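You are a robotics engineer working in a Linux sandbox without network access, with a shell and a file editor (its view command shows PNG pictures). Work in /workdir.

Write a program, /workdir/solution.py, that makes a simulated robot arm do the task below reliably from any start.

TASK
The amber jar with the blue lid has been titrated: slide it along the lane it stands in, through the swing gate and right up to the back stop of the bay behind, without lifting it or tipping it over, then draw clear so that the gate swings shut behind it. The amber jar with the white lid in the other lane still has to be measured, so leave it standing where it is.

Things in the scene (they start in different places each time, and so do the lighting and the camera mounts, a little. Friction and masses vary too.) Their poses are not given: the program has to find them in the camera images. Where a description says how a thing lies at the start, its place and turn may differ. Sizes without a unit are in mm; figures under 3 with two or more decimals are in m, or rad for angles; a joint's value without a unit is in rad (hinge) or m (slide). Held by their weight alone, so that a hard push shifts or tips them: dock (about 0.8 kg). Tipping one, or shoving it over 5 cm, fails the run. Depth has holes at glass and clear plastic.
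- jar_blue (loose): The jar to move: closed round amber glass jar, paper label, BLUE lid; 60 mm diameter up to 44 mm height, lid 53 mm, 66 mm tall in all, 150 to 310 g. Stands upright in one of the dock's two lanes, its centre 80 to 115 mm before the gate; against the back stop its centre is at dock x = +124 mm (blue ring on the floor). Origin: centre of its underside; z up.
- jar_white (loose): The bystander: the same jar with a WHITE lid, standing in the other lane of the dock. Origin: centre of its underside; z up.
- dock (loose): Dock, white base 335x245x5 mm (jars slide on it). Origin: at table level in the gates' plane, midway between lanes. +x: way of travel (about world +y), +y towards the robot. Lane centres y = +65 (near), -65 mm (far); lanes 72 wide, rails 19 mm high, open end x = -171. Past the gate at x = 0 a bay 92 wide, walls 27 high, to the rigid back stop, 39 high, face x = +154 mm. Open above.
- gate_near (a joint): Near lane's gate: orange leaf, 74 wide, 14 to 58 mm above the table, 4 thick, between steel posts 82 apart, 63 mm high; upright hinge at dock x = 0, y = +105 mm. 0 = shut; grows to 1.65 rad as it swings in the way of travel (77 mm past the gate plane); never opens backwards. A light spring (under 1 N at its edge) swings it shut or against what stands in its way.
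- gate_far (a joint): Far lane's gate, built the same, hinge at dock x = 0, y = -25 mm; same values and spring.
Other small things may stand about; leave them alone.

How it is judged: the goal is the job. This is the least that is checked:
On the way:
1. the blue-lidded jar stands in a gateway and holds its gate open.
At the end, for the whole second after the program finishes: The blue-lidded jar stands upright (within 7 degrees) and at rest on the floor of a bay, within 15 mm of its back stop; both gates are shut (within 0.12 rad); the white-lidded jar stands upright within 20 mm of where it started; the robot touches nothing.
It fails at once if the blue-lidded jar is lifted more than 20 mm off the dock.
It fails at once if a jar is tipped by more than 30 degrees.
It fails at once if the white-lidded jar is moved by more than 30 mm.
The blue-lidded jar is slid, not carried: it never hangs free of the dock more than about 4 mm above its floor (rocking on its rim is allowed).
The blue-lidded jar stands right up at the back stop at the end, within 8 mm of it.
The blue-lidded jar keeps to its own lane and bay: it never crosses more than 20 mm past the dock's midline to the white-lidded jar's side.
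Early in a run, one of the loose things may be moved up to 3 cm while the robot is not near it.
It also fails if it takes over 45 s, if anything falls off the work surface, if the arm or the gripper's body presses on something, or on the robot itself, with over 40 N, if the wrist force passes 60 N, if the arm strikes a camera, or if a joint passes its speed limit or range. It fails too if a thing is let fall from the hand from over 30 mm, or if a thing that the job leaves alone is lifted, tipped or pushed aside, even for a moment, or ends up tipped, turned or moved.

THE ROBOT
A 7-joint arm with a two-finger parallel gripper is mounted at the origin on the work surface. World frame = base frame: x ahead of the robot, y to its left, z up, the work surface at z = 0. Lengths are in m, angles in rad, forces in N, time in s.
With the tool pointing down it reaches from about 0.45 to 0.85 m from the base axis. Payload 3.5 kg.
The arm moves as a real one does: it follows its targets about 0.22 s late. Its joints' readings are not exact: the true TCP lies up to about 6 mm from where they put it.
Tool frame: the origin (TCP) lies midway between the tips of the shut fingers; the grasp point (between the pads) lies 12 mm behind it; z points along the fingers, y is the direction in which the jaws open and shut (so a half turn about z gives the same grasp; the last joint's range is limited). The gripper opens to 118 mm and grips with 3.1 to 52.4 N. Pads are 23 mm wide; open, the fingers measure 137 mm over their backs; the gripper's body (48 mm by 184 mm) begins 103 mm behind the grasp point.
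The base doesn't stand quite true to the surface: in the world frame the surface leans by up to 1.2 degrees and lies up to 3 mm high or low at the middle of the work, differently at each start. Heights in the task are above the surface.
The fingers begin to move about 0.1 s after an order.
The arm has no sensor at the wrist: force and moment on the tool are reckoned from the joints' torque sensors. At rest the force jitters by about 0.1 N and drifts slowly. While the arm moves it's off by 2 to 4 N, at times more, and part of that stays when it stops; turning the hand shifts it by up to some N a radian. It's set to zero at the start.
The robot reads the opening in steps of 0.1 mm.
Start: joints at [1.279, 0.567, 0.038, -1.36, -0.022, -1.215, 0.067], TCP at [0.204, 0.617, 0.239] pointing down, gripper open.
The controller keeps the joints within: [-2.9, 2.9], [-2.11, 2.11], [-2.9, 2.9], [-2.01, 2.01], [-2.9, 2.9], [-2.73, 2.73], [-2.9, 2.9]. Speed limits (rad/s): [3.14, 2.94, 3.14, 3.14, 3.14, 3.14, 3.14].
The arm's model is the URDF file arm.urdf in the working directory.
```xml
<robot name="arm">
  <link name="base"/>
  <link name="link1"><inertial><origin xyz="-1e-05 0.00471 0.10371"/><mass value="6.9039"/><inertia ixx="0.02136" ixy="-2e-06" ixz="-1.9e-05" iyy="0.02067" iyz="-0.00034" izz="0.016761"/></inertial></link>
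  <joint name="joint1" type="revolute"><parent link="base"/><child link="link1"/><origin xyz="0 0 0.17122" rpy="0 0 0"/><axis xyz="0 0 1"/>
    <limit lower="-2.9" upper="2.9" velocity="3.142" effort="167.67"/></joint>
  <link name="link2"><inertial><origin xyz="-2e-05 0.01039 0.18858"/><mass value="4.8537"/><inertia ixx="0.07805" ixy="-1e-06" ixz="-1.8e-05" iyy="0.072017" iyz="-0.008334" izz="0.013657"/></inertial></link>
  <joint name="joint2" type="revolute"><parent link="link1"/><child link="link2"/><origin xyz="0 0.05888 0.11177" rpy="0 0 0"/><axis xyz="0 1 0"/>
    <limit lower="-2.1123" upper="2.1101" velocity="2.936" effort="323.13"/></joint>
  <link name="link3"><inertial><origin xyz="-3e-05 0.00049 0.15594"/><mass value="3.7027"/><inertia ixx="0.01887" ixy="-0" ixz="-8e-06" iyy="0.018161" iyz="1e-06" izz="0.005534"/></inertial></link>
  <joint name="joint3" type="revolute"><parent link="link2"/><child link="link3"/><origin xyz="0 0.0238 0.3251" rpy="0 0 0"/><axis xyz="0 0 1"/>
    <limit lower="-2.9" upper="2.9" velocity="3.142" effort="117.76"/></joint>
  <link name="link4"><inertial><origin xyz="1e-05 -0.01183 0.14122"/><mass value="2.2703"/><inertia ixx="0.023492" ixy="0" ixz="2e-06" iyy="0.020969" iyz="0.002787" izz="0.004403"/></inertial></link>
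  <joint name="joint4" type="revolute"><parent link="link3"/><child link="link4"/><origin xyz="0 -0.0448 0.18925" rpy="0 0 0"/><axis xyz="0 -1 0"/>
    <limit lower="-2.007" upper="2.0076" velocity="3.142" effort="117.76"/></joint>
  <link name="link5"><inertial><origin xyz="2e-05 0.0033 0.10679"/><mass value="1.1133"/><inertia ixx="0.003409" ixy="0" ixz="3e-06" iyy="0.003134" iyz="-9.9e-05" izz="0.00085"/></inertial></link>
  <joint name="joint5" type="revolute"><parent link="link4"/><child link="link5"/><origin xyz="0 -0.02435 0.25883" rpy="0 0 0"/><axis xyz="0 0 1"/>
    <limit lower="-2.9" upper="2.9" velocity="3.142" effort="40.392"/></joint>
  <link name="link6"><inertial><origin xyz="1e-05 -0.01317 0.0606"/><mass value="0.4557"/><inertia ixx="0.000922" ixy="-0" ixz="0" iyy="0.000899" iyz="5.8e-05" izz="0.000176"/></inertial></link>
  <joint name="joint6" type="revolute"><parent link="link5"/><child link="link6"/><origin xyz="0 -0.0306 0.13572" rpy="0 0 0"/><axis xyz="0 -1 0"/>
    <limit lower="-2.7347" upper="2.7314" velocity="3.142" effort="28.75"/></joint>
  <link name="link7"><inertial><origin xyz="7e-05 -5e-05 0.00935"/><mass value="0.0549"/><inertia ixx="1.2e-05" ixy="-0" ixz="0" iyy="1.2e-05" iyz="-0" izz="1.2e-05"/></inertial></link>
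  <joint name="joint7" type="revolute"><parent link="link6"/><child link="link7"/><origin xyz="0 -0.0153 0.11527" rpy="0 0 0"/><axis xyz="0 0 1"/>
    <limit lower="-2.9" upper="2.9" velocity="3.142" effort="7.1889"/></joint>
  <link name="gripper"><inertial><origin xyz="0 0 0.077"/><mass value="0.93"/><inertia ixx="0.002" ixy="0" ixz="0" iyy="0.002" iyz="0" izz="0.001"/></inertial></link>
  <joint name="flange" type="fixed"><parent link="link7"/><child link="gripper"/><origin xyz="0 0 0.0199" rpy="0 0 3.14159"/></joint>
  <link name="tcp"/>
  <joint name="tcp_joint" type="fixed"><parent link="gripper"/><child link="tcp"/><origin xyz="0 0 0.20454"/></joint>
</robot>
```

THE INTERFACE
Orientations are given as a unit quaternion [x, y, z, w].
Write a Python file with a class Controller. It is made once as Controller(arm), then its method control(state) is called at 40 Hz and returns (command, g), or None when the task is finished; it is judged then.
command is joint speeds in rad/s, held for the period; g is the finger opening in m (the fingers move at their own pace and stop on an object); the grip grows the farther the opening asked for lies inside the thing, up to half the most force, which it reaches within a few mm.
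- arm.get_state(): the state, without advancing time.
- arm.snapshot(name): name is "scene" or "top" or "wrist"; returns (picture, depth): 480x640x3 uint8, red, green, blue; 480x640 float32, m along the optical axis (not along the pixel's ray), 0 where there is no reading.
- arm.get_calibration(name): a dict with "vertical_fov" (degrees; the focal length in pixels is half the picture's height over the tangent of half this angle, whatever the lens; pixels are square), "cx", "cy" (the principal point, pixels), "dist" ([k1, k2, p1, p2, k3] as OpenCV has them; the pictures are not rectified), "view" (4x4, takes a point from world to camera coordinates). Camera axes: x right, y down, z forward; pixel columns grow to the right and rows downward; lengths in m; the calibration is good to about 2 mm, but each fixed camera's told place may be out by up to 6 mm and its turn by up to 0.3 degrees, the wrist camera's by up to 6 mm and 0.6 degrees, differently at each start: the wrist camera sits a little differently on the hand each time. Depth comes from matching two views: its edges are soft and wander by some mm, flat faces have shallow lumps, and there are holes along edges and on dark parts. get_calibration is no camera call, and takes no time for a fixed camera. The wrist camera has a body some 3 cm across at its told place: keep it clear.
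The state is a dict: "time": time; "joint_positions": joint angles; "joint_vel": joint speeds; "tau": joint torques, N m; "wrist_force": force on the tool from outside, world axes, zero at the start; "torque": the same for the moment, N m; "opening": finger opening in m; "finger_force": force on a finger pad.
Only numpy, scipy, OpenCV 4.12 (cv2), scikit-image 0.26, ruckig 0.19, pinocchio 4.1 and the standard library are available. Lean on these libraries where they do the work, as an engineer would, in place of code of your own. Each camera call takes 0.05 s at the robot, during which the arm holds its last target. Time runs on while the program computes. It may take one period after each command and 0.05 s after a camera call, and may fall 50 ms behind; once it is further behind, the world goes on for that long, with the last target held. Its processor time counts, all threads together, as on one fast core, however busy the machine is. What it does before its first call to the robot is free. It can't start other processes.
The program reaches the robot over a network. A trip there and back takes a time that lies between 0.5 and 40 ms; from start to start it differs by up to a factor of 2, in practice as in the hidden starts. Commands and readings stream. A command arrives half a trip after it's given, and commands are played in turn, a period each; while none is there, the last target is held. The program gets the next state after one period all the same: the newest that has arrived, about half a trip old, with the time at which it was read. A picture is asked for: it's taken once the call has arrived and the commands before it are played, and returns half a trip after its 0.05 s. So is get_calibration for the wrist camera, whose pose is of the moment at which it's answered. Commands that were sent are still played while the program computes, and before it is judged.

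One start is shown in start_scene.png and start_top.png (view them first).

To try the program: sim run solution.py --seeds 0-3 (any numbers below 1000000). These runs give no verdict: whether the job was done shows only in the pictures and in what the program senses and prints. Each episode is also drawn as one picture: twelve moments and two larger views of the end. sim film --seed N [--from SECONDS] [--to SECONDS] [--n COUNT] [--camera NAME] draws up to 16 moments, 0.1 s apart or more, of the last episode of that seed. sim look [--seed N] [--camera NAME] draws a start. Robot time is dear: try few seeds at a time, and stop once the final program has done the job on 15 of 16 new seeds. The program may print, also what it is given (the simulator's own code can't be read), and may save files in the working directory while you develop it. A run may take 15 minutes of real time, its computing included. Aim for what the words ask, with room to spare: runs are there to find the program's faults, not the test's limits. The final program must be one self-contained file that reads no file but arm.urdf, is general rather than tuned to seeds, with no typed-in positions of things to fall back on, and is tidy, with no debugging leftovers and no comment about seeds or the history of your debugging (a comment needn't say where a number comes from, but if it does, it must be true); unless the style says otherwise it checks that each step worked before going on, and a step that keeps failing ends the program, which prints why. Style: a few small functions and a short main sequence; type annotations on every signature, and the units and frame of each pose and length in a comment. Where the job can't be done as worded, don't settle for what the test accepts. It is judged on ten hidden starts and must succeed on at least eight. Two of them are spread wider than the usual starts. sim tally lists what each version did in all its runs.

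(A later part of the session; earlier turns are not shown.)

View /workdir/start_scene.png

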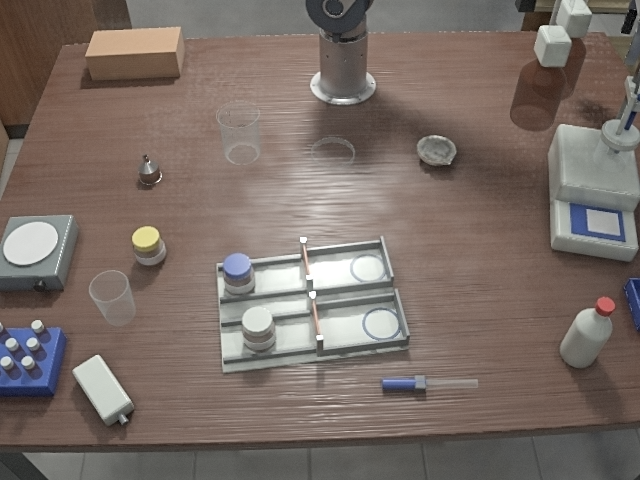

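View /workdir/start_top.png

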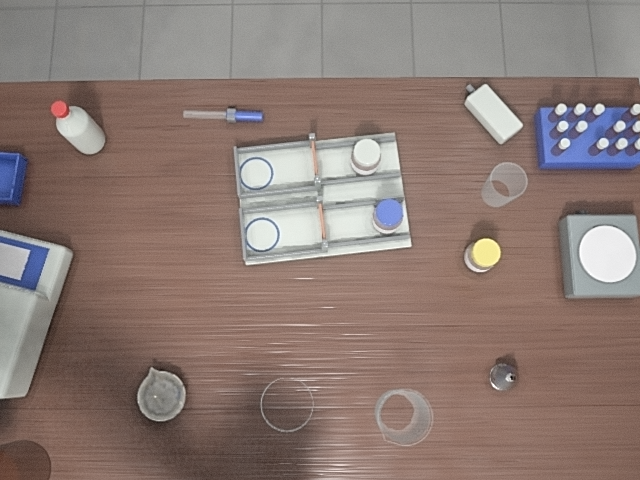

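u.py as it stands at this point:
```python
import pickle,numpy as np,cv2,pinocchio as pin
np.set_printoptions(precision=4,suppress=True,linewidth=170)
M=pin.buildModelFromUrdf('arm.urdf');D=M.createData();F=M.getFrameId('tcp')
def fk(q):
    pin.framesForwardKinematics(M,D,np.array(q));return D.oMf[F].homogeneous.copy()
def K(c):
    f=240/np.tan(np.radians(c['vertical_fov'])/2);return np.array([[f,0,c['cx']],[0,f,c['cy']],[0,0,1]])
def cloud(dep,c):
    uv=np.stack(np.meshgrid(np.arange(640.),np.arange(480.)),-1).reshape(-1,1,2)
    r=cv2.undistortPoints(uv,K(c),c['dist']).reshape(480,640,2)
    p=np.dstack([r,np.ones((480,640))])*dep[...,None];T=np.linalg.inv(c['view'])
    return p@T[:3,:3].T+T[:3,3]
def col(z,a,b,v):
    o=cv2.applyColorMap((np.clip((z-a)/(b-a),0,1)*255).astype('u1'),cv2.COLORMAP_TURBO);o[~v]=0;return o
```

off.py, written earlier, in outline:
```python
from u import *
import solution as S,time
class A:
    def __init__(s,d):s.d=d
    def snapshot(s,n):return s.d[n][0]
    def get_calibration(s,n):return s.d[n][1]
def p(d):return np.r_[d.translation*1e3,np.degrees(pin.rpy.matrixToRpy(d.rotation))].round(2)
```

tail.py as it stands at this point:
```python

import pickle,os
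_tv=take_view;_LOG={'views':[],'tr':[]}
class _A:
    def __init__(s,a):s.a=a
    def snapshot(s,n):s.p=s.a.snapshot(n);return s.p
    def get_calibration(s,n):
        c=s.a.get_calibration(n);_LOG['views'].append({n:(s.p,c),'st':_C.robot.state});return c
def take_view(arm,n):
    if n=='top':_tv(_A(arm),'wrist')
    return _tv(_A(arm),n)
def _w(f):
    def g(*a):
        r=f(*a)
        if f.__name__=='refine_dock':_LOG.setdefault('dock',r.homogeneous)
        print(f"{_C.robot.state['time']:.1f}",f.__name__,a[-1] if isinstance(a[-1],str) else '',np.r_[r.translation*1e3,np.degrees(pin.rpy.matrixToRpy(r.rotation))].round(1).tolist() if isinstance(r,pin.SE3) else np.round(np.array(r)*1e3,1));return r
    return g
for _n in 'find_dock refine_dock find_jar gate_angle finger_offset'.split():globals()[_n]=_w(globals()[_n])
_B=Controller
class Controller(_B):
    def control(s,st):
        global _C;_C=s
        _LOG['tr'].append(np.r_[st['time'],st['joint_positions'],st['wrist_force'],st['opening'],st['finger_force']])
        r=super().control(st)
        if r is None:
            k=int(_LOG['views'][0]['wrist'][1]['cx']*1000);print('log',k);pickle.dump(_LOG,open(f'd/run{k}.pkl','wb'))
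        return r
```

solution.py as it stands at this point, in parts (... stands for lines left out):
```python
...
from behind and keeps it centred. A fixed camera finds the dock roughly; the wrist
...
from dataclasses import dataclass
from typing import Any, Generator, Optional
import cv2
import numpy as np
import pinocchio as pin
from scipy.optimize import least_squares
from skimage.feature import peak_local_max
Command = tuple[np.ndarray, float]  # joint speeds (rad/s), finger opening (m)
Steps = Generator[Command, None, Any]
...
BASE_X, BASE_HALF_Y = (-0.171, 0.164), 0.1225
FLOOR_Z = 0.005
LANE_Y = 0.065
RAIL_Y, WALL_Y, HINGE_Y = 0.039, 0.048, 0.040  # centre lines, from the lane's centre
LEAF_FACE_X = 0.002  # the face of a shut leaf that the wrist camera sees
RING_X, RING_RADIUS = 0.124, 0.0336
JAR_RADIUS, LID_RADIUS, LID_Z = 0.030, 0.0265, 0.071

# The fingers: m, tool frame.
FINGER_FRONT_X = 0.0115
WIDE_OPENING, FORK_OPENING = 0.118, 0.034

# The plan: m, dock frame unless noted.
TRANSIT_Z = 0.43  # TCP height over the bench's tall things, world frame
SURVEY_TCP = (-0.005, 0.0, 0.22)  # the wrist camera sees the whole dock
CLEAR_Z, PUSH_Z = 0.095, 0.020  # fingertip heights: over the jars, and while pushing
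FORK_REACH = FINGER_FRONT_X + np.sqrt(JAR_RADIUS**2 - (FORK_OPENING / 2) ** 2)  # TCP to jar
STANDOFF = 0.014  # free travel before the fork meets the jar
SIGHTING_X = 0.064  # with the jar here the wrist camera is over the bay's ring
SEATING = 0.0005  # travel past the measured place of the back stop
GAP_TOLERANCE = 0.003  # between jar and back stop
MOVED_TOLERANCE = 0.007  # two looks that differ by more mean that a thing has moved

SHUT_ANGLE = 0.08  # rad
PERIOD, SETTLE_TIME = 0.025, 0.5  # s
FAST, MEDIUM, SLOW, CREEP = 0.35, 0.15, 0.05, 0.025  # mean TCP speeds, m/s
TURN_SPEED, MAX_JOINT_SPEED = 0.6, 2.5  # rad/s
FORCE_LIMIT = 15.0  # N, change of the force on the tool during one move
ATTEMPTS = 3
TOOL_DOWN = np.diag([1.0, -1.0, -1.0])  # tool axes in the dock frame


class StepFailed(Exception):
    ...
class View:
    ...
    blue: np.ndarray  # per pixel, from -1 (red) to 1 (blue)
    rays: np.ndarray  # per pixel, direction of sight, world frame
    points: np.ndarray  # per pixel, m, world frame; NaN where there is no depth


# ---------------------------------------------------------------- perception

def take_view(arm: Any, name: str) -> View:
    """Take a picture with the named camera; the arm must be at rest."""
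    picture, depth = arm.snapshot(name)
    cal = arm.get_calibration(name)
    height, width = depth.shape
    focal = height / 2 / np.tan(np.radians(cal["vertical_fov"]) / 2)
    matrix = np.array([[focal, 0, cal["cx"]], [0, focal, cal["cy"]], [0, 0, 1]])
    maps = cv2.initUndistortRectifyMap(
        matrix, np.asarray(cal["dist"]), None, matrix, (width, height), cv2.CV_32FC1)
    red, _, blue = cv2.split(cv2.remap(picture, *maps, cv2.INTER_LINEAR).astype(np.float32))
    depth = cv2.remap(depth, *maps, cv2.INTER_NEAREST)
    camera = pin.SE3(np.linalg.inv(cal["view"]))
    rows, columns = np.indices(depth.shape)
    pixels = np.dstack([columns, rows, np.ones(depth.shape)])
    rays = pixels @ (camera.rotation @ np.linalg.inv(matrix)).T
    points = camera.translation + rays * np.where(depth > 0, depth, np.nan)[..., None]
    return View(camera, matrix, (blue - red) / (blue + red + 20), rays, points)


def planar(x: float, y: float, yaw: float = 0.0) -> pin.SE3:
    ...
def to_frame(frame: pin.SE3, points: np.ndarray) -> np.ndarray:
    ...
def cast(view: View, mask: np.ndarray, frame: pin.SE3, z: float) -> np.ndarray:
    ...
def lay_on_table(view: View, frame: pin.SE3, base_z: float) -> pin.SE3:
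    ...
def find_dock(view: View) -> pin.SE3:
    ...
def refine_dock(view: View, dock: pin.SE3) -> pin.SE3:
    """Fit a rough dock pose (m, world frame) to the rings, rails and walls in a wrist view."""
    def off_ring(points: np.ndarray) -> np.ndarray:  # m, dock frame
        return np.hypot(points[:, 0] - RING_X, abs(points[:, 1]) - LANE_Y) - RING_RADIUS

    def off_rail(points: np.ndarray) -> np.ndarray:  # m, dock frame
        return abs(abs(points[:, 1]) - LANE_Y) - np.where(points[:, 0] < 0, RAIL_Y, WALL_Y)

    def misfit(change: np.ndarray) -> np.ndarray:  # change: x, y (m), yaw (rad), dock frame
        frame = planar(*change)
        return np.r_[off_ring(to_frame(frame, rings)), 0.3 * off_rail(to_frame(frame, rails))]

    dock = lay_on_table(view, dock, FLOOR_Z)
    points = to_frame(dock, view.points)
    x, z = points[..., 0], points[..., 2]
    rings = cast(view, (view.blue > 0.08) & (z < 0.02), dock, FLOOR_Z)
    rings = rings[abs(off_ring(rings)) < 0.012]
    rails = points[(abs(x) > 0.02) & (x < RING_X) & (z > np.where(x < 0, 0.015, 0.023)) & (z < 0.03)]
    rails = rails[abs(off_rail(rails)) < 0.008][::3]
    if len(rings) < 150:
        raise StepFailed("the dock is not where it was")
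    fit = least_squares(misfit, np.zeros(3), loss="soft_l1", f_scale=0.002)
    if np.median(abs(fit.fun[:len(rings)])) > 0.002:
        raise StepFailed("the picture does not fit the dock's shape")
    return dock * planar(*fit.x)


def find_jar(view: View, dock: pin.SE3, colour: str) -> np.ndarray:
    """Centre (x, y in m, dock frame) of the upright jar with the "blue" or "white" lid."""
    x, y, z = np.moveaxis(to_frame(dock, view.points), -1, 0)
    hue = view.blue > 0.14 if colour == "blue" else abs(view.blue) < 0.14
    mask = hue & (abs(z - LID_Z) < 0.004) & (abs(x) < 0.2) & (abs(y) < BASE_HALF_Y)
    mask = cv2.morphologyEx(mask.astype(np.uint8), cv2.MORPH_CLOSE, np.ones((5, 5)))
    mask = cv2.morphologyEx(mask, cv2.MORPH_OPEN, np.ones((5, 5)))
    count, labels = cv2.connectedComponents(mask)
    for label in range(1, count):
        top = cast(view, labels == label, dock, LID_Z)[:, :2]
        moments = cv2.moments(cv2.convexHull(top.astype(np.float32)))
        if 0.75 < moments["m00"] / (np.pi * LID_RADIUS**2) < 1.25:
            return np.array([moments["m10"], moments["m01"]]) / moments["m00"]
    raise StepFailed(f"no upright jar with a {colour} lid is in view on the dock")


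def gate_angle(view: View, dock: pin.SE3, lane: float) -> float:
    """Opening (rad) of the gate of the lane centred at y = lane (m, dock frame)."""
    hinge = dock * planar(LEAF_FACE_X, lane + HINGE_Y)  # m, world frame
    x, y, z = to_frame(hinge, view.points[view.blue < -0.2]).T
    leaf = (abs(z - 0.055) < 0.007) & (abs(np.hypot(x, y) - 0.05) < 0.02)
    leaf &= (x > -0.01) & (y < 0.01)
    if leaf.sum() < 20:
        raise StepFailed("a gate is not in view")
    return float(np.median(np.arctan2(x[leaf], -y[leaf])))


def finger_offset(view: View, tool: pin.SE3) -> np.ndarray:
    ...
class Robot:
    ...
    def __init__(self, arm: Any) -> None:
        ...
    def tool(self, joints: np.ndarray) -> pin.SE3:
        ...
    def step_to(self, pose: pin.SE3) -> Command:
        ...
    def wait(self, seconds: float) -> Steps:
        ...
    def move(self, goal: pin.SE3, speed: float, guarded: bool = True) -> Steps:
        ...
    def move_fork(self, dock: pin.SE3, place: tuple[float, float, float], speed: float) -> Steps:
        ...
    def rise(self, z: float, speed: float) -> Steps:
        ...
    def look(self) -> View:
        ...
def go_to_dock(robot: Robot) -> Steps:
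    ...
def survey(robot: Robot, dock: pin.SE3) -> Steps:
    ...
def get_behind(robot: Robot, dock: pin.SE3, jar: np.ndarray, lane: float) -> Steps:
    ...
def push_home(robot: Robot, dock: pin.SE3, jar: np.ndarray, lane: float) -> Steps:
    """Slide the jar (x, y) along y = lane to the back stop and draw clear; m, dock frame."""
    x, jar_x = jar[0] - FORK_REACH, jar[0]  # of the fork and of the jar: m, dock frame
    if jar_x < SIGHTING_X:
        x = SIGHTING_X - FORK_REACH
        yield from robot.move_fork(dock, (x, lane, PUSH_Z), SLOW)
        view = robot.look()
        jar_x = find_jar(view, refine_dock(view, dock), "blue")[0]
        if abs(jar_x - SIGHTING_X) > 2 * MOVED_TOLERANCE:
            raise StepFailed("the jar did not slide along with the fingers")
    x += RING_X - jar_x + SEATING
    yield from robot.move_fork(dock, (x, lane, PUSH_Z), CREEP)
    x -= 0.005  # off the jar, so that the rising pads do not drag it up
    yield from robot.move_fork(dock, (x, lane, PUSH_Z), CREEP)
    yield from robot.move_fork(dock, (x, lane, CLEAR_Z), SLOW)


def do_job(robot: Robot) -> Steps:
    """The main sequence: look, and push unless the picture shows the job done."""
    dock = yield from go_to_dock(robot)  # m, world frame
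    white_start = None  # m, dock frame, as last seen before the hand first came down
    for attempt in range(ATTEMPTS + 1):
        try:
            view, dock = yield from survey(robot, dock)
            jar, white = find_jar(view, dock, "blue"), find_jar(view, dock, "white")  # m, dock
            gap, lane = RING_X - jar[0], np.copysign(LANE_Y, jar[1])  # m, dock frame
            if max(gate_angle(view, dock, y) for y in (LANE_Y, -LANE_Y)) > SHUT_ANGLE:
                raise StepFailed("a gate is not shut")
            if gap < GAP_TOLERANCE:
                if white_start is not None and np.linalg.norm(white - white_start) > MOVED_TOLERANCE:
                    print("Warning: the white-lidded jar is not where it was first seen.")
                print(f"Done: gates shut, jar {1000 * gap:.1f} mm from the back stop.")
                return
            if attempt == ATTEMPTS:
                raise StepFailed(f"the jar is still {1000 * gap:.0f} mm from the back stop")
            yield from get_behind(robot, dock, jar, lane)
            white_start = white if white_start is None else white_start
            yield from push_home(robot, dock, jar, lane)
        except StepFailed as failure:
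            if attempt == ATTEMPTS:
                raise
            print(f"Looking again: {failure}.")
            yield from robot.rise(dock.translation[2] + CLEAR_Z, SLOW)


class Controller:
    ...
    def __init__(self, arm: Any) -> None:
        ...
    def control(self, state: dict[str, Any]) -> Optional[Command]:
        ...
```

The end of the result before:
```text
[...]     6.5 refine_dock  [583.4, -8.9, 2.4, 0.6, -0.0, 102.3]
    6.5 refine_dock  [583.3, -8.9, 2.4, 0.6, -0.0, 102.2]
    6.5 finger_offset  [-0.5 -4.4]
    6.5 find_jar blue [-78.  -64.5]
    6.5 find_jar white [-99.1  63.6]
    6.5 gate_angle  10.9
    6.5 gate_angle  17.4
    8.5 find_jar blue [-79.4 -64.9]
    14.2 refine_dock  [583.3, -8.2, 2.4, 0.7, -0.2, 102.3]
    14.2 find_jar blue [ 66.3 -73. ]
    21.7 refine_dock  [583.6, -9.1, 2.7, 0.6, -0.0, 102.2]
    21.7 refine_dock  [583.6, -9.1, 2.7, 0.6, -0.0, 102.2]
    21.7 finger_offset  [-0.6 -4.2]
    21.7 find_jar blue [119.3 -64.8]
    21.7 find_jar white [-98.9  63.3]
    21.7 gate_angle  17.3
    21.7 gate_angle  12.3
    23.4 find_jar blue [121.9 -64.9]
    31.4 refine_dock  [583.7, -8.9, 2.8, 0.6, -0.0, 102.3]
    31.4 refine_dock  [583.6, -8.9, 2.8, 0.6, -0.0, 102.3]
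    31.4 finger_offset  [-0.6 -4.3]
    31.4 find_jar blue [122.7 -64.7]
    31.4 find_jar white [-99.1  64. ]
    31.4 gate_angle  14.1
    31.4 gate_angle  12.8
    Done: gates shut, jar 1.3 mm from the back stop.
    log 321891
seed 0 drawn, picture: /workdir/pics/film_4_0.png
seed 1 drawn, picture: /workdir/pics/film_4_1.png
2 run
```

```bash
cd /workdir; sim film --seed 1 --from 10.5 --to 19 --n 16 --camera wrist; cat > tr.py <<'E'
from u import *
import sys
L=pickle.load(open(sys.argv[1],'rb'));Dk=np.linalg.inv(L['dock'])
for r in L['tr'][::6]:
    p=(Dk@fk(r[1:8]))[:3,3]*1e3
    if p[2]<60:print(round(r[0],2),p.round(1),(Dk[:3,:3]@r[8:11]).round(1),r[11:].round(4))
(im,dep),c=L['views'][0]['wrist'];P=cloud(dep,c)
cv2.imwrite('m.png',np.hstack([im[...,::-1],col(P[...,2],0,.45,dep>0)]))
print(np.percentile(P[:280][dep[:280]>0][:,2],[99,99.9,100]), np.histogram(P[...,2][(dep>0)],np.arange(.2,.46,.02))[0])
E
python3 tr.py d/run321891.pkl; ls -t pics | head -2
```

View /workdir/m.png

```text
picture: /workdir/pics/part_0_1.png
9.54 [-128.7  -70.    58. ] [ 3.3 -2.6  0.6] [0.034 0.   ]
9.69 [-128.4  -69.8   44.6] [ 2.8 -3.7  0.8] [0.034 0.   ]
9.84 [-128.2  -69.7   33.5] [ 2.2 -2.1 -0.1] [0.034 0.   ]
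9.99 [-128.1  -69.6   26.1] [ 1.8 -1.9 -1.1] [0.034 0.   ]
10.14 [-128.1  -69.7   22.4] [ 1.7 -3.2  0.8] [0.034 0.   ]
10.29 [-128.1  -69.8   21.4] [ 1.5 -3.4  0.3] [0.034 0.   ]
10.44 [-128.1  -69.8   21.1] [ 1.6 -3.5  0.7] [0.034 0.   ]
10.59 [-128.1  -69.7   20.9] [ 1.8 -3.6  0.6] [0.034 0.   ]
10.74 [-128.   -69.7   20.8] [ 1.7 -3.7  0.5] [0.034 0.   ]
10.89 [-128.   -69.7   20.8] [ 1.7 -4.   0.6] [0.034 0.   ]
11.04 [-127.9  -69.2   20.4] [ 2.1 -4.1  0.1] [0.034 0.   ]
11.19 [-127.3  -68.3   19.6] [ 1.4 -3.6  0.5] [0.034 0.   ]
11.34 [-122.3  -68.3   18.2] [ 2.1 -3.2  0.3] [0.034 0.   ]
11.49 [-114.2  -69.    17.4] [-0.2 -4.  -0.7] [0.034  0.3803]
11.64 [-104.9  -70.3   19. ] [ 1.3 -2.8 -0.6] [0.034  0.1862]
11.79 [-96.5 -70.1  20.2] [ 1.2 -2.  -0.9] [0.034  0.2266]
11.94 [-85.6 -69.9  20.5] [ 0.5 -2.8 -0.4] [0.034  0.2182]
12.09 [-73.2 -69.9  20.6] [ 1.1 -2.5  0.3] [0.034  0.2149]
12.24 [-60.  -69.9  20.7] [ 1.8 -2.5 -0.6] [0.034  0.3972]
12.39 [-46.3 -69.9  20.7] [ 0.2 -2.7 -1.2] [0.034  0.5896]
12.54 [-32.5 -70.1  20.8] [ 0.8 -3.3 -0.9] [0.034  0.6708]
12.69 [-19.2 -70.2  20.8] [ 1.3 -3.5 -1.1] [0.034  0.7068]
12.84 [ -7.1 -69.9  20.7] [ 1.  -4.2 -0.5] [0.034  0.4758]
12.99 [  3.3 -69.9  20.7] [-0.2 -3.6 -0.6] [0.034  0.4421]
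13.14 [ 11.9 -69.8  20.7] [ 1.  -2.9 -0.4] [0.034  0.3931]
13.29 [ 18.5 -69.8  20.7] [ 1.7 -3.8  0.1] [0.034  0.3544]
13.44 [ 23.2 -69.8  20.7] [ 1.8 -3.7  0.2] [0.034  0.3335]
13.59 [ 26.1 -69.8  20.7] [ 1.1 -3.6 -0.2] [0.034  0.3224]
13.74 [ 27.4 -69.8  20.7] [ 1.8 -3.4 -0.2] [0.034  0.3228]
13.89 [ 27.8 -69.8  20.7] [ 2.  -3.6 -1. ] [0.034  0.3268]
14.04 [ 27.9 -69.8  20.7] [ 2.  -3.6 -0.9] [0.034  0.3256]
14.19 [ 28.  -69.8  20.7] [ 2.  -3.7 -0.8] [0.034  0.3225]
14.42 [ 28.  -69.8  20.7] [ 2.  -3.5 -0.9] [0.034 0.325]
14.58 [ 28.1 -69.8  20.7] [ 2.1 -3.6 -0.9] [0.034 0.332]
14.72 [ 28.7 -69.8  20.7] [ 1.9 -3.8 -0.4] [0.034 0.341]
14.88 [ 30.4 -69.7  20.7] [ 2.4 -3.4 -0.3] [0.034  0.3105]
15.02 [ 33.3 -70.   20.7] [ 0.6 -3.  -0.2] [0.034 0.303]
15.18 [ 37.1 -69.8  20.7] [ 0.5 -3.  -0.1] [0.034  0.3251]
15.32 [ 42.4 -69.9  20.7] [ 0.5 -3.3 -1.3] [0.034  0.5194]
15.48 [ 48.8 -69.9  20.7] [ 0.2 -3.4  0.1] [0.034  0.4984]
15.62 [ 55.7 -69.9  20.7] [ 0.7 -2.2 -0.8] [0.034  0.4741]
15.78 [ 62.6 -69.9  20.7] [ 1.6 -2.7 -0.9] [0.034  0.4547]
15.92 [ 69.2 -69.9  20.7] [ 2.3 -2.3 -0.2] [0.034  0.3994]
16.08 [ 74.9 -69.9  20.7] [ 0.4 -2.4  0.8] [0.034  0.3944]
16.23 [ 79.5 -69.9  20.7] [ 0.9 -2.7  0.7] [0.034  0.3924]
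16.38 [ 82.9 -69.9  20.7] [ 0.4 -2.7  0.2] [0.034 0.395]
16.52 [ 84.9 -69.8  20.7] [ 1.2 -2.8  0.3] [0.034  0.4203]
16.68 [ 85.8 -69.8  20.7] [ 1.4 -2.2  0.8] [0.034  0.4246]
16.82 [ 86.1 -69.8  20.7] [ 1.1 -2.1  0.8] [0.034  0.4214]
16.98 [ 86.2 -69.8  20.7] [ 1.2 -2.1  0.7] [0.034  0.4153]
17.12 [ 86.2 -69.8  20.7] [ 1.3 -2.1  0.8] [0.034  0.4151]
17.27 [ 86.3 -69.8  20.7] [ 1.5 -2.1  0.9] [0.034  0.3958]
17.42 [ 86.2 -69.8  20.7] [ 1.4 -2.2  0.8] [0.034  0.3952]
17.58 [ 86.3 -69.8  20.7] [ 1.8 -2.3  0.8] [0.034  0.4232]
17.73 [ 84.7 -69.6  20.7] [ 3.9 -2.9  0. ] [0.034  0.2813]
17.88 [ 82.6 -69.5  20.7] [ 4.  -3.5  0.7] [0.034  0.2797]
18.02 [ 81.6 -69.5  20.7] [ 4.  -2.6  0.3] [0.034  0.2785]
18.18 [ 81.2 -69.4  20.7] [ 3.6 -2.9  0.5] [0.034  0.2855]
18.32 [ 81.1 -69.4  20.7] [ 3.4 -2.8  0.6] [0.034  0.2855]
18.48 [ 81.1 -69.5  20.9] [ 2.6 -2.6 -0.2] [0.034  0.2054]
18.62 [ 81.5 -69.   24.5] [ 2.1 -3.2 -1.1] [0.034  0.2294]
18.77 [ 81.9 -69.1  33. ] [ 2.7 -3.4 -2.3] [0.034  0.2056]
18.92 [ 79.7 -69.5  45.2] [ 1.8 -2.8 -0.1] [0.034  0.2051]
19.08 [ 79.1 -69.7  58.8] [ 1.4 -2.6 -0.8] [0.034 0.   ]
24.56 [ 71.8 -70.5  49.1] [ 2.4 -3.4  0.5] [0.034 0.   ]
24.71 [ 70.4 -70.1  37.1] [ 3.3 -2.4  1. ] [0.034 0.   ]
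24.86 [ 69.7 -69.9  28.3] [ 1.  -2.6  0.7] [0.034 0.   ]
25.01 [ 69.4 -69.9  23.5] [ 2.3 -3.6 -0.1] [0.034 0.   ]
25.16 [ 69.4 -70.   21.8] [ 2.5 -3.6  0.5] [0.034 0.   ]
25.31 [ 69.4 -70.1  21.4] [ 2.8 -3.7  0.9] [0.034 0.   ]
25.46 [ 69.4 -70.   21.2] [ 2.7 -3.5  0.7] [0.034 0.   ]
25.61 [ 69.4 -70.   21.1] [ 2.8 -3.6  0.7] [0.034 0.   ]
25.76 [ 69.4 -69.9  21. ] [ 2.8 -3.8  0.6] [0.034 0.   ]
25.91 [ 69.7 -69.6  20.8] [ 3.  -3.2  0.1] [0.034 0.   ]
26.06 [ 75.6 -69.6  20.5] [ 0.6 -3.3 -0.6] [0.034 0.   ]
26.21 [ 83.7 -69.7  20. ] [ 3.4 -3.5 -0.6] [0.034 0.   ]
26.36 [ 88.2 -69.8  19.9] [ 1.7 -3.5 -0.1] [0.034  0.2135]
26.51 [ 89.6 -69.8  19.8] [ 1.  -2.8 -0.3] [0.034  0.2776]
26.66 [ 89.8 -69.8  19.8] [ 0.6 -3.   0.1] [0.034  0.2898]
26.81 [ 89.8 -69.8  19.8] [ 1.  -3.  -0.3] [0.034  0.0583]
26.96 [ 89.2 -69.7  20. ] [ 1.5 -2.8 -0.9] [0.034 0.   ]
27.11 [ 89.  -69.7  20. ] [ 1.4 -2.9 -0.9] [0.034 0.   ]
27.26 [ 89.  -69.7  20. ] [ 2.  -2.9 -1.1] [0.034 0.   ]
27.41 [ 86.8 -69.6  20.2] [ 3.  -2.8 -1. ] [0.034 0.   ]
27.56 [ 85.  -69.7  20.8] [ 2.4 -2.3 -0.9] [0.034 0.   ]
27.71 [ 84.2 -69.6  20.8] [ 2.5 -2.6 -0.2] [0.034 0.   ]
27.86 [ 83.9 -69.6  20.8] [ 2.8 -2.7 -0. ] [0.034 0.   ]
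28.01 [ 83.8 -69.6  20.8] [ 2.9 -2.7 -0.1] [0.034 0.   ]
28.16 [ 83.9 -70.1  22. ] [ 2.9 -2.8 -0.8] [0.034 0.   ]
28.31 [ 83.4 -68.4  26.3] [ 2.3 -3.5 -0.8] [0.034 0.   ]
28.46 [ 82.2 -68.8  35.5] [ 1.7 -2.5  0. ] [0.034 0.   ]
28.61 [ 81.2 -69.4  47.8] [ 2.3 -3.5 -1.2] [0.034 0.   ]
[0.2741 0.3254 0.3293] [1359 1350 3933 2938  601  484  442  614  572   71  120  587]
part_0_1.png
film_4_1.png
```

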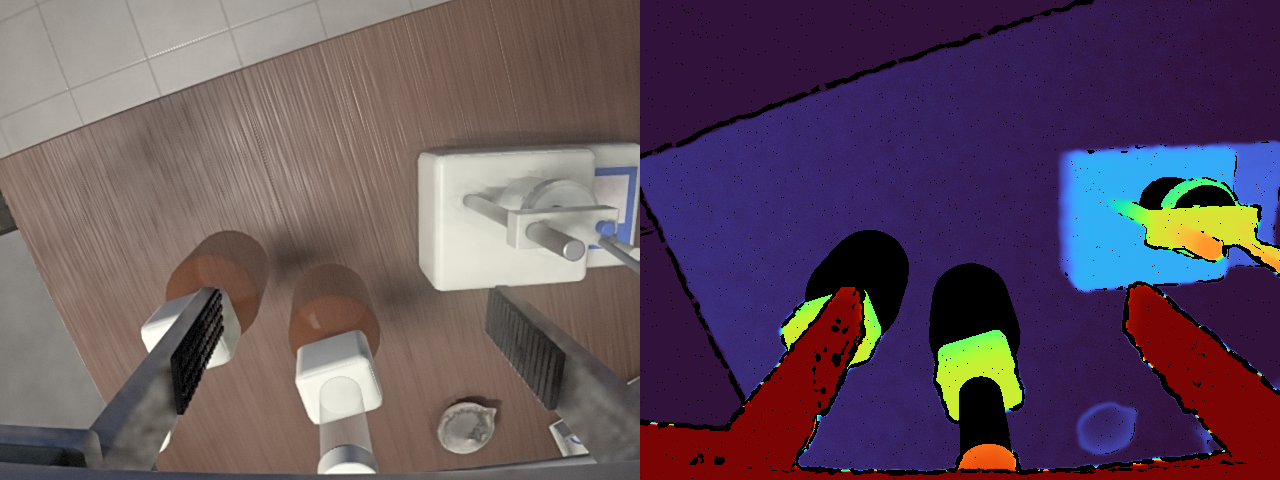

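View /workdir/pics/part_0_1.png

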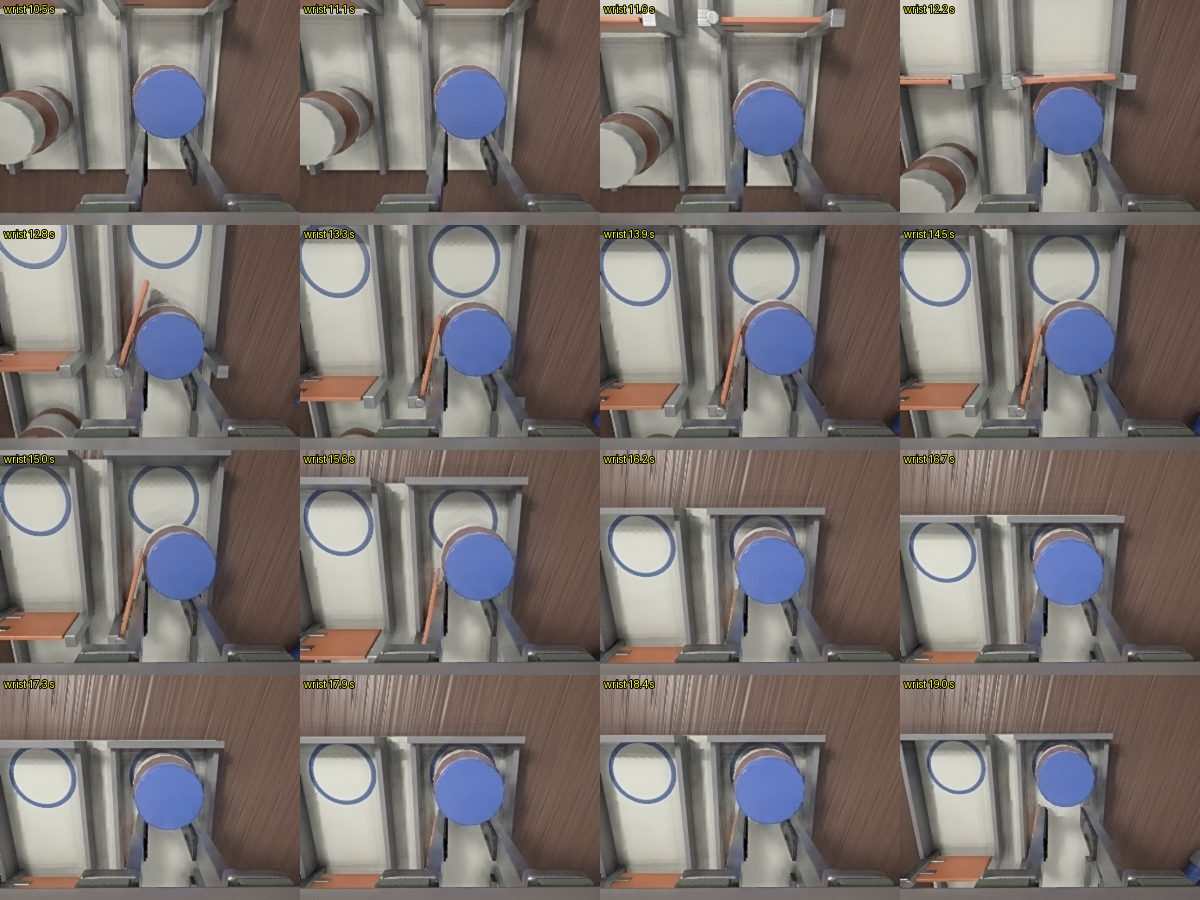

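```bash
cd /workdir; python3 - <<'E'
s=open('solution.py').read()
def R(a,b):
    global s
    assert s.count(a)==1,a
    s=s.replace(a,b)
R("0.118, 0.034","0.118, 0.037")
R("TRANSIT_Z = 0.43","TRANSIT_Z = 0.47")
R("0.095, 0.020","0.095, 0.022")
R("SEATING = 0.0005 ","LAST_LOOK_X = 0.116  # with the jar here the leaf no longer bears on it\nSEATING = 0.0005 ")
R("PERIOD, SETTLE_TIME = 0.025, 0.5  # s\n","PERIOD, SETTLE_TIME = 0.025, 0.5  # s\nLAST_START = 30.0  # s; a push begun later would overrun the time allowed\n")
R("view.blue < -0.2]","view.blue < -0.12]")
a=s.index("    x, jar_x = jar[0] - FORK_REACH, jar[0]");b=s.index("    x -= 0.005")
s=s[:a]+'''    if jar[0] < SIGHTING_X:
        yield from robot.move_fork(dock, (SIGHTING_X - FORK_REACH, lane, PUSH_Z), SLOW)
        dock = refine_dock(robot.look(), dock)
    x = LAST_LOOK_X - FORK_REACH  # m, dock frame
    yield from robot.move_fork(dock, (x, lane, PUSH_Z), SLOW)
    jar = find_jar(robot.look(), dock, "blue")
    if abs(jar[0] - LAST_LOOK_X) > 2 * MOVED_TOLERANCE:
        raise StepFailed("the jar did not slide along with the fingers")
    x = RING_X + SEATING - min(jar[0] - x, FINGER_FRONT_X + JAR_RADIUS)
    yield from robot.move_fork(dock, (x, lane, PUSH_Z), CREEP)
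'''+s[b:]
R("0.35, 0.15, 0.05, 0.025","0.35, 0.15, 0.05, 0.012")
R('''            if max(gate_angle(view, dock, y) for y in (LANE_Y, -LANE_Y)) > SHUT_ANGLE:
''','''            through = jar[0] > SIGHTING_X + MOVED_TOLERANCE
            if through and max(gate_angle(view, dock, y) for y in (lane, -lane)) > SHUT_ANGLE:
''')
R('''            if attempt == ATTEMPTS:
                raise StepFailed(f"the jar''','''            if attempt == ATTEMPTS or robot.state["time"] > LAST_START:
                raise StepFailed(f"the jar''')
R('''            if attempt == ATTEMPTS:
                raise
''','''            if attempt == ATTEMPTS or robot.state["time"] > LAST_START:
                raise
''')
open('solution.py','w').write(s)
E
sed -i "s/k=int(_LOG\['views'\]\[0\]\['wrist'\]\[1\]\['cx'\]\*1000)/k=int(abs(_LOG['views'][1]['top'][1]['view'][0,3])*1e6)/" tail.py; rm d/run*
cat solution.py tail.py > dev.py; sim run dev.py --seeds 1-4 | grep -v 'find_dock\|drawn' | uniq
```

```text
seed 1: ran (23.57 s, 0.16 s of it while the program computed)
  peaks (forces smoothed over 0.04 s; joint_speed as a share of its limit): {'wrist_N': 1.83, 'joint_speed': 0.57}
  printed:
    7.0 refine_dock  [583.3, -8.9, 2.5, 0.6, -0.0, 102.3]
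    7.0 refine_dock  [583.3, -8.9, 2.5, 0.6, -0.0, 102.2]
    7.0 finger_offset  [-0.6 -4.5]
    7.0 find_jar blue [-78.2 -64.1]
    7.0 find_jar white [-99.5  63.7]
    8.9 find_jar blue [-79.2 -64.9]
    14.6 refine_dock  [583.4, -8.2, 2.4, 0.7, -0.2, 102.4]
    16.2 find_jar blue [115.4 -65.5]
    22.1 refine_dock  [583.7, -8.9, 2.7, 0.6, -0.0, 102.3]
    22.1 finger_offset  [-0.5 -4.2]
    22.1 find_jar blue [123.  -64.9]
    22.1 find_jar white [-98.8  63.9]
    22.1 gate_angle  13.6
    22.1 gate_angle  14.7
    Done: gates shut, jar 1.0 mm from the back stop.
    log 39376
seed 2: ran (23.49 s, 0.25 s of it while the program computed)
  peaks (forces smoothed over 0.04 s; joint_speed as a share of its limit): {'wrist_N': 2.14, 'joint_speed': 0.48}
  printed:
    7.2 refine_dock  [597.4, -76.0, 0.7, -0.7, -1.0, 77.3]
    7.2 refine_dock  [597.5, -76.0, 0.7, -0.7, -1.0, 77.4]
    7.2 finger_offset  [-2.8  0.3]
    7.2 find_jar blue [-62.5 -63.4]
    7.2 find_jar white [-90.4  65.7]
    9.1 find_jar blue [-63.9 -64.9]
    14.4 refine_dock  [596.0, -75.3, 0.4, -0.6, -1.1, 77.4]
    16.1 find_jar blue [115.8 -65.8]
    22.0 refine_dock  [597.5, -76.0, 1.0, -0.7, -1.0, 77.3]
    22.0 refine_dock  [597.4, -76.0, 1.0, -0.7, -1.0, 77.3]
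    22.0 finger_offset  [-3.   0.2]
    22.0 find_jar blue [123.2 -66.1]
    22.0 find_jar white [-90.5  65.5]
    22.0 gate_angle  18.0
    22.0 gate_angle  23.2
    Done: gates shut, jar 0.8 mm from the back stop.
    log 157812
seed 3: ran (24.43 s, 0.16 s of it while the program computed)
  peaks (forces smoothed over 0.04 s; joint_speed as a share of its limit): {'wrist_N': 2.23, 'joint_speed': 0.52}
  printed:
    6.9 refine_dock  [582.7, 36.5, 3.7, -1.3, -0.3, 91.6]
    6.9 finger_offset  [ 2.1 -0.3]
    6.9 find_jar blue [-118.5  -63.6]
    6.9 find_jar white [-105.8   63.9]
    9.0 find_jar blue [-120.7  -65.7]
    15.4 refine_dock  [583.0, 37.2, 3.7, -1.3, -0.4, 91.7]
    17.1 find_jar blue [115.8 -65.2]
    23.0 refine_dock  [582.7, 36.4, 4.0, -1.3, -0.3, 91.6]
    23.0 finger_offset  [ 1.9 -0.4]
    23.0 find_jar blue [122.5 -65.3]
    23.0 find_jar white [-106.    63.6]
    23.0 gate_angle  16.6
    23.0 gate_angle  24.4
    Done: gates shut, jar 1.5 mm from the back stop.
    log 115004
seed 4: ran (23.25 s, 0.16 s of it while the program computed)
  peaks (forces smoothed over 0.04 s; joint_speed as a share of its limit): {'wrist_N': 3.09, 'joint_speed': 0.46}
  printed:
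    7.1 refine_dock  [581.1, -37.1, -0.8, 0.3, 0.3, 77.6]
    7.1 refine_dock  [581.1, -37.1, -0.8, 0.3, 0.3, 77.5]
    7.1 finger_offset  [ 2.7 -0.6]
    7.1 find_jar blue [-54.9 -62.1]
    7.1 find_jar white [-91.4  63.9]
    8.9 find_jar blue [-55.8 -63.2]
    14.2 refine_dock  [581.3, -37.0, -0.5, 0.4, 0.2, 77.7]
    15.8 find_jar blue [115.6 -66.1]
    21.8 refine_dock  [581.1, -37.1, -0.5, 0.3, 0.3, 77.6]
    21.8 refine_dock  [581.0, -37.1, -0.5, 0.3, 0.3, 77.5]
    21.8 finger_offset  [ 2.8 -0.5]
    21.8 find_jar blue [123.5 -66. ]
    21.8 find_jar white [-91.2  63.6]
    21.8 gate_angle  -0.4
    21.8 gate_angle  17.0
    Done: gates shut, jar 0.5 mm from the back stop.
    log 93782
4 run
```

```bash
cd /workdir; for k in 115004 93782; do python3 tr.py d/run$k.pkl | tail -24 | head -18; echo; done; cat > stress.py <<'E'
from off import *
import glob,copy
for f in glob.glob('d/run*.pkl'):
  L=pickle.load(open(f,'rb'));V=L['views']
  if len(V)!=7:continue
  out=[]
  for g in [(1,1,1),(.5,.5,.5),(1.4,1.4,1.4),(1.1,1,.9),(.9,1,1.1),(1.15,1,.8),(.8,1,1.15)]:
    def v(i,n='wrist'):
        (im,dep),c=V[i][n];return S.take_view(A({n:((np.clip(im*np.array(g),0,255).astype('u1'),dep),c)}),n)
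    try:
        st='top';d=S.find_dock(v(1,'top'));st='surv';w=v(2);d=S.refine_dock(w,S.refine_dock(w,S.find_dock(w)))
        S.find_jar(w,d,'blue');S.find_jar(w,d,'white');st='low';S.find_jar(v(3),d,'blue');e=S.refine_dock(v(4),d);a=S.find_jar(v(5),e,'blue')
        st='end';w=v(6);d=S.refine_dock(w,d);b=S.find_jar(w,d,'blue');S.find_jar(w,d,'white')
        out.append(f'{a[0]*1e3:.1f}/{b[0]*1e3:.1f}/{max(S.gate_angle(w,d,y) for y in(.065,-.065)):.2f}')
    except S.StepFailed as e:out.append(f'{st}:{e}')
  print(f,out)
E
python3 stress.py; sim film --seed 3 --from 16.5 --to 21 --n 6 --camera wrist
```

```text
16.85 [ 79.2 -65.9  22.6] [-1.8  1.7 -2.6] [0.037  0.6701]
17.0 [ 79.3 -66.   22.7] [-1.4  1.7 -2.3] [0.037  0.6508]
17.24 [ 79.6 -66.1  22.7] [-1.1  1.2 -2.4] [0.037  0.6322]
17.39 [ 79.7 -66.1  22.7] [-0.8  1.5 -2.2] [0.037  0.6216]
17.54 [ 80.7 -66.2  22.9] [-1.1  1.  -2.6] [0.037  0.5055]
17.69 [ 83.2 -66.3  22.9] [-1.3  0.4 -0.7] [0.037  0.5757]
17.84 [ 85.8 -66.2  22.8] [-1.  -0.3 -0.5] [0.037  0.6577]
17.99 [ 87.4 -66.1  22.8] [-0.7 -0.2 -0.4] [0.037  0.5972]
18.14 [ 88.1 -66.   22.8] [-1.6  0.1 -0.2] [0.037  0.4456]
18.29 [ 88.1 -66.   22.8] [-1.7 -0.  -0.1] [0.037  0.4495]
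18.44 [ 88.1 -66.   22.8] [-1.9  0.1 -0.1] [0.037  0.4563]
18.59 [ 88.1 -66.   22.8] [-1.8  0.  -0.2] [0.037  0.4393]
18.74 [ 88.1 -66.   22.8] [-1.8  0.  -0.2] [0.037  0.4338]
18.89 [ 88.  -66.   22.8] [-1.5 -0.4 -0.3] [0.037  0.3963]
19.04 [ 86.4 -66.3  22.8] [-0.8  0.  -1.1] [0.037 0.   ]
19.19 [ 84.5 -66.6  22.8] [-0.7  0.8 -1.3] [0.037 0.   ]
19.34 [ 83.6 -66.8  22.8] [-0.5  0.8 -0.1] [0.037 0.   ]
19.49 [ 83.3 -66.8  22.8] [-0.8  1.  -0.5] [0.037 0.   ]

15.61 [ 77.4 -66.2  23.3] [-0.5 -1.6  0.1] [0.037  0.4107]
15.76 [ 77.6 -66.2  23.3] [-0.4 -1.6  0.3] [0.037  0.4124]
16.02 [ 77.9 -66.3  23.3] [-0.6 -1.5  0.3] [0.037  0.4194]
16.18 [ 78.  -66.3  23.3] [-0.8 -1.1  0.2] [0.037  0.4204]
16.32 [ 78.7 -66.4  23.3] [-1.7 -0.8 -0.1] [0.037  0.4267]
16.48 [ 80.8 -66.2  23.3] [-0.9 -1.5  0.8] [0.037  0.4667]
16.62 [ 83.7 -66.2  23.3] [ 0.3 -1.9 -0.3] [0.037  0.4465]
16.77 [ 85.9 -66.2  23.3] [-0.1 -1.8 -0. ] [0.037  0.4182]
16.92 [ 86.7 -66.1  23.3] [-0.7 -1.1 -0.1] [0.037  0.2741]
17.08 [ 86.8 -66.1  23.3] [-0.6 -0.7 -0. ] [0.037  0.2649]
17.23 [ 86.8 -66.1  23.2] [-0.8 -0.6 -0. ] [0.037  0.2664]
17.38 [ 86.8 -66.2  23.3] [-0.6 -0.6 -0. ] [0.037  0.2538]
17.52 [ 86.8 -66.2  23.3] [-0.6 -0.7 -0.1] [0.037  0.2528]
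17.68 [ 86.8 -66.1  23.2] [-0.6 -1.4  0. ] [0.037 0.307]
17.82 [ 86.4 -66.3  23.2] [ 0.6 -1.3  0.3] [0.037 0.   ]
17.98 [ 84.5 -66.8  23.2] [ 0.6 -1.1  0.3] [0.037 0.   ]
18.12 [ 83.  -66.4  22.9] [ 0.7 -2.6  0.6] [0.037 0.   ]
18.27 [ 82.8 -65.3  22.2] [-0.1 -2.   0.2] [0.037 0.   ]

d/run115004.pkl ['115.8/122.5/0.02', '115.8/122.5/0.02', '115.8/122.5/0.02', 'end:no upright jar with a blue lid is in view on the dock', "surv:the picture does not fit the dock's shape", 'surv:the dock is not where it was', "surv:the picture does not fit the dock's shape"]
d/run157812.pkl ['115.8/123.2/0.02', '115.8/123.2/0.02', '115.8/123.2/0.02', 'surv:the dock is not where it was', "surv:the picture does not fit the dock's shape", 'surv:the dock is not where it was', "surv:the picture does not fit the dock's shape"]
d/run39376.pkl ['115.4/123.0/0.01', '115.4/123.0/0.01', '115.5/123.0/0.01', 'surv:the dock is not where it was', "surv:the picture does not fit the dock's shape", 'surv:the dock is not where it was', "surv:the picture does not fit the dock's shape"]
d/run93782.pkl ['115.6/123.5/0.02', '115.6/123.5/0.02', '115.6/123.5/0.02', 'surv:no upright jar with a blue lid is in view on the dock', "surv:the picture does not fit the dock's shape", 'surv:the dock is not where it was', "surv:the picture does not fit the dock's shape"]
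picture: /workdir/pics/part_1_3.png
```

```bash
cd /workdir; python3 - <<'E'
s=open('solution.py').read()
def R(a,b):
    global s
    assert s.count(a)==1,a
    s=s.replace(a,b)
R('''    red, _, blue = cv2.split(cv2.remap(picture, *maps, cv2.INTER_LINEAR).astype(np.float32))
''','''    picture = cv2.remap(picture, *maps, cv2.INTER_LINEAR)
''')
R("(blue - red) / (blue + red + 20), rays","blueness(picture), rays")
R('''def take_view(''','''def blueness(picture: np.ndarray) -> np.ndarray:
    """Each pixel's hue from -1 (red) to 1 (blue), taking the brightest things as white."""
    red, green, blue = cv2.split(picture.astype(np.float32))
    hue = (blue - red) / (blue + red + 20)
    return hue - np.median(hue[green >= np.percentile(green, 90)])


def take_view(''')
open('solution.py','w').write(s)
E
cat > hue.py <<'E'
from off import *
import glob
for f in glob.glob('d/run*.pkl'):
  L=pickle.load(open(f,'rb'));V=L['views'];d=pin.SE3(L['dock'])
  if len(V)!=7:continue
  for i in(2,4,6):
    v=S.take_view(A(V[i]),'wrist');x,y,z=np.moveaxis(S.to_frame(d,v.points),-1,0)
    q=lambda m,p:np.percentile(v.blue[m],p).round(2) if m.any() else None
    r=abs(np.hypot(x-.124,abs(y)-.065)-.0336);b=S.find_jar(v,d,'blue')
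    print(f,i,'ring',q((r<.001)&(z<.01),[25,50,75]),'floor',q((r>.004)&(r<.012)&(z<.02),[50,99]),'lid',q((np.hypot(x-b[0],y-b[1])<.024)&(abs(z-.071)<.004),[2,50]),'wh',q((y*b[1]<0)&(abs(x)>.03)&(abs(x)<.2)&(abs(y)<.1)&(abs(z-.071)<.004),[2,98]),'gate',q((abs(x)<.003)&(abs(abs(y)-.06)<.02)&(z>.048)&(z<.06),[25,75]))
E
python3 hue.py; python3 stress.py
```

View /workdir/pics/part_1_3.png

```text
d/run115004.pkl 2 ring [0.18 0.19 0.21] floor [0.   0.03] lid [0.27 0.33] wh [-0.  0.] gate [-0.24 -0.22]
d/run115004.pkl 4 ring [0.23 0.25 0.27] floor [0.   0.02] lid [0.32 0.35] wh None gate [-0.32 -0.3 ]
d/run115004.pkl 6 ring [0.19 0.2  0.21] floor [0.   0.03] lid [0.22 0.24] wh [-0.01  0.  ] gate [-0.25 -0.24]
d/run157812.pkl 2 ring [0.17 0.18 0.19] floor [0.   0.02] lid [0.28 0.36] wh [-0.  0.] gate [-0.25 -0.23]
d/run157812.pkl 4 ring [0.13 0.2  0.24] floor [0.   0.07] lid [0.34 0.37] wh None gate [-0.3  -0.28]
d/run157812.pkl 6 ring [0.17 0.18 0.19] floor [-0.    0.02] lid [0.28 0.32] wh [-0.  0.] gate [-0.25 -0.22]
d/run39376.pkl 2 ring [0.12 0.15 0.16] floor [0.   0.02] lid [0.28 0.33] wh [-0.  0.] gate [-0.23 -0.21]
d/run39376.pkl 4 ring [0.15 0.17 0.2 ] floor [0.   0.02] lid [0.3  0.33] wh None gate [-0.29 -0.24]
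d/run39376.pkl 6 ring [0.12 0.14 0.15] floor [0.   0.04] lid [0.27 0.33] wh [-0.01  0.  ] gate [-0.22 -0.2 ]
d/run93782.pkl 2 ring [0.17 0.18 0.19] floor [0.   0.03] lid [0.22 0.25] wh [-0.02  0.  ] gate [-0.23 -0.2 ]
d/run93782.pkl 4 ring [0.19 0.21 0.23] floor [0.   0.01] lid [0.24 0.29] wh None gate [-0.21 -0.19]
d/run93782.pkl 6 ring [0.17 0.18 0.19] floor [0.   0.05] lid [0.28 0.3 ] wh [-0.01  0.  ] gate [-0.23 -0.2 ]
d/run115004.pkl ['115.9/122.6/0.02', '115.9/122.5/0.02', '115.8/122.5/0.02', '115.9/122.5/0.02', '115.9/122.5/0.02', '115.9/122.5/0.02', '115.8/122.6/0.02']
d/run157812.pkl ['115.9/123.1/0.02', '115.8/123.1/0.02', '115.8/123.2/0.02', '115.8/123.1/0.02', '115.9/123.1/0.02', '115.8/123.1/0.02', '115.8/123.1/0.02']
d/run39376.pkl ['115.5/122.9/0.01', '115.5/123.0/0.02', '115.5/122.9/0.01', '115.5/122.8/0.01', '115.5/122.9/0.02', '115.5/122.8/0.01', '115.4/122.9/0.02']
d/run93782.pkl ['115.7/123.4/0.02', '115.7/123.4/0.02', '115.6/123.5/0.02', '115.7/123.4/0.02', '115.6/123.5/0.02', '115.7/123.4/0.01', '115.6/123.5/0.02']
```

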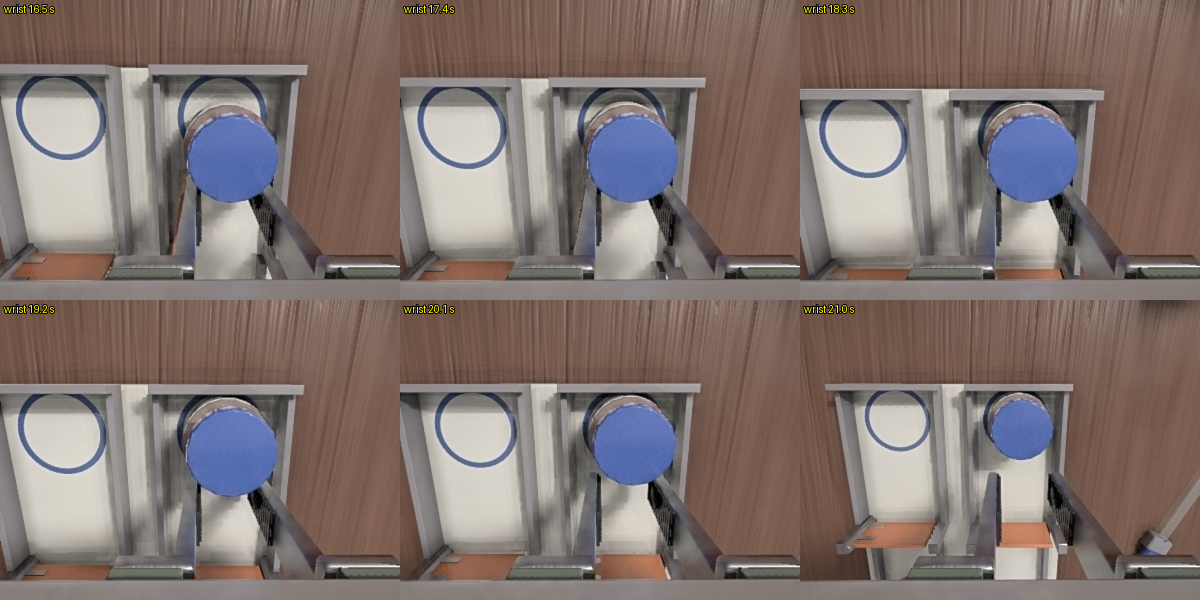

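```bash
cd /workdir; python3 - <<'E'
s=open('solution.py').read()
def R(a,b):
    global s
    assert s.count(a)==1,a
    s=s.replace(a,b)
R("SEATING = 0.0005","SEATING = 0.0015")
R('view.blue > 0.14 if colour == "blue" else abs(view.blue) < 0.14','view.blue > 0.1 if colour == "blue" else abs(view.blue) < 0.1')
R("view.blue > 0.08","view.blue > 0.07");R("view.blue < -0.12","view.blue < -0.1")
R('''"""Slide the jar (x, y) along''','''"""Slide the jar (x, y) along''')
a=s.index("def do_job(");b=s.index("class Controller")
s=s[:a]+'''def report(gap: float, white_shift: float) -> None:
    """Print the outcome from the jar's gap to the stop and the other jar's shift (m)."""
    outcome = "Done" if white_shift < MOVED_TOLERANCE else "Done, but the other jar has moved"
    print(f"{outcome}: gates shut, jar {1000 * gap:.1f} mm from the back stop, "
          f"white-lidded jar {1000 * white_shift:.1f} mm from where it stood.")


def do_job(robot: Robot) -> Steps:
    """The main sequence: look, and push unless the picture shows the job done."""
    dock = yield from go_to_dock(robot)  # m, world frame
    whites = []  # the white-lidded jar at each survey: m, world frame
    for attempt in range(ATTEMPTS + 1):
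        last = attempt == ATTEMPTS or robot.state["time"] > LAST_START
        try:
            view, dock = yield from survey(robot, dock)
            whites.append(dock.act(np.append(find_jar(view, dock, "white"), FLOOR_Z)))
            jar = find_jar(view, dock, "blue")  # m, dock frame
            gap, lane = RING_X - jar[0], np.copysign(LANE_Y, jar[1])  # m, dock frame
            through = jar[0] > SIGHTING_X + MOVED_TOLERANCE
            if through and max(gate_angle(view, dock, y) for y in (lane, -lane)) > SHUT_ANGLE:
                raise StepFailed("a gate is not shut")
            if gap < GAP_TOLERANCE:
                report(gap, np.linalg.norm(whites[-1] - whites[0]))
                return
            if last:
                raise StepFailed(f"the jar is still {1000 * gap:.0f} mm from the back stop")
            yield from get_behind(robot, dock, jar, lane)
            yield from push_home(robot, dock, jar, lane)
        except StepFailed as failure:
            if last:
                raise
            print(f"Looking again: {failure}.")
            yield from robot.rise(dock.translation[2] + CLEAR_Z, SLOW)


'''+s[b:]
open('solution.py','w').write(s)
E
python3 stress.py | grep -c 'view\|dock'; sim run solution.py --seeds 100-103 | grep -v 'drawn\|printed'
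```

```text
0
seed 100: ran (23.34 s, 0.23 s of it while the program computed)
  peaks (forces smoothed over 0.04 s; joint_speed as a share of its limit): {'wrist_N': 1.84, 'joint_speed': 0.43}
    Done: gates shut, jar 1.0 mm from the back stop, white-lidded jar 0.9 mm from where it stood.
seed 101: ran (24.16 s, 0.17 s of it while the program computed)
  peaks (forces smoothed over 0.04 s; joint_speed as a share of its limit): {'wrist_N': 2.06, 'joint_speed': 0.54}
    Done: gates shut, jar 0.1 mm from the back stop, white-lidded jar 0.5 mm from where it stood.
seed 102: ran (23.78 s, 0.23 s of it while the program computed)
  peaks (forces smoothed over 0.04 s; joint_speed as a share of its limit): {'wrist_N': 1.73, 'joint_speed': 0.5}
    Done: gates shut, jar 1.9 mm from the back stop, white-lidded jar 1.0 mm from where it stood.
seed 103: ran (23.61 s, 0.17 s of it while the program computed)
  peaks (forces smoothed over 0.04 s; joint_speed as a share of its limit): {'wrist_N': 1.81, 'joint_speed': 0.56}
    Done: gates shut, jar 1.4 mm from the back stop, white-lidded jar 0.4 mm from where it stood.
4 run
```

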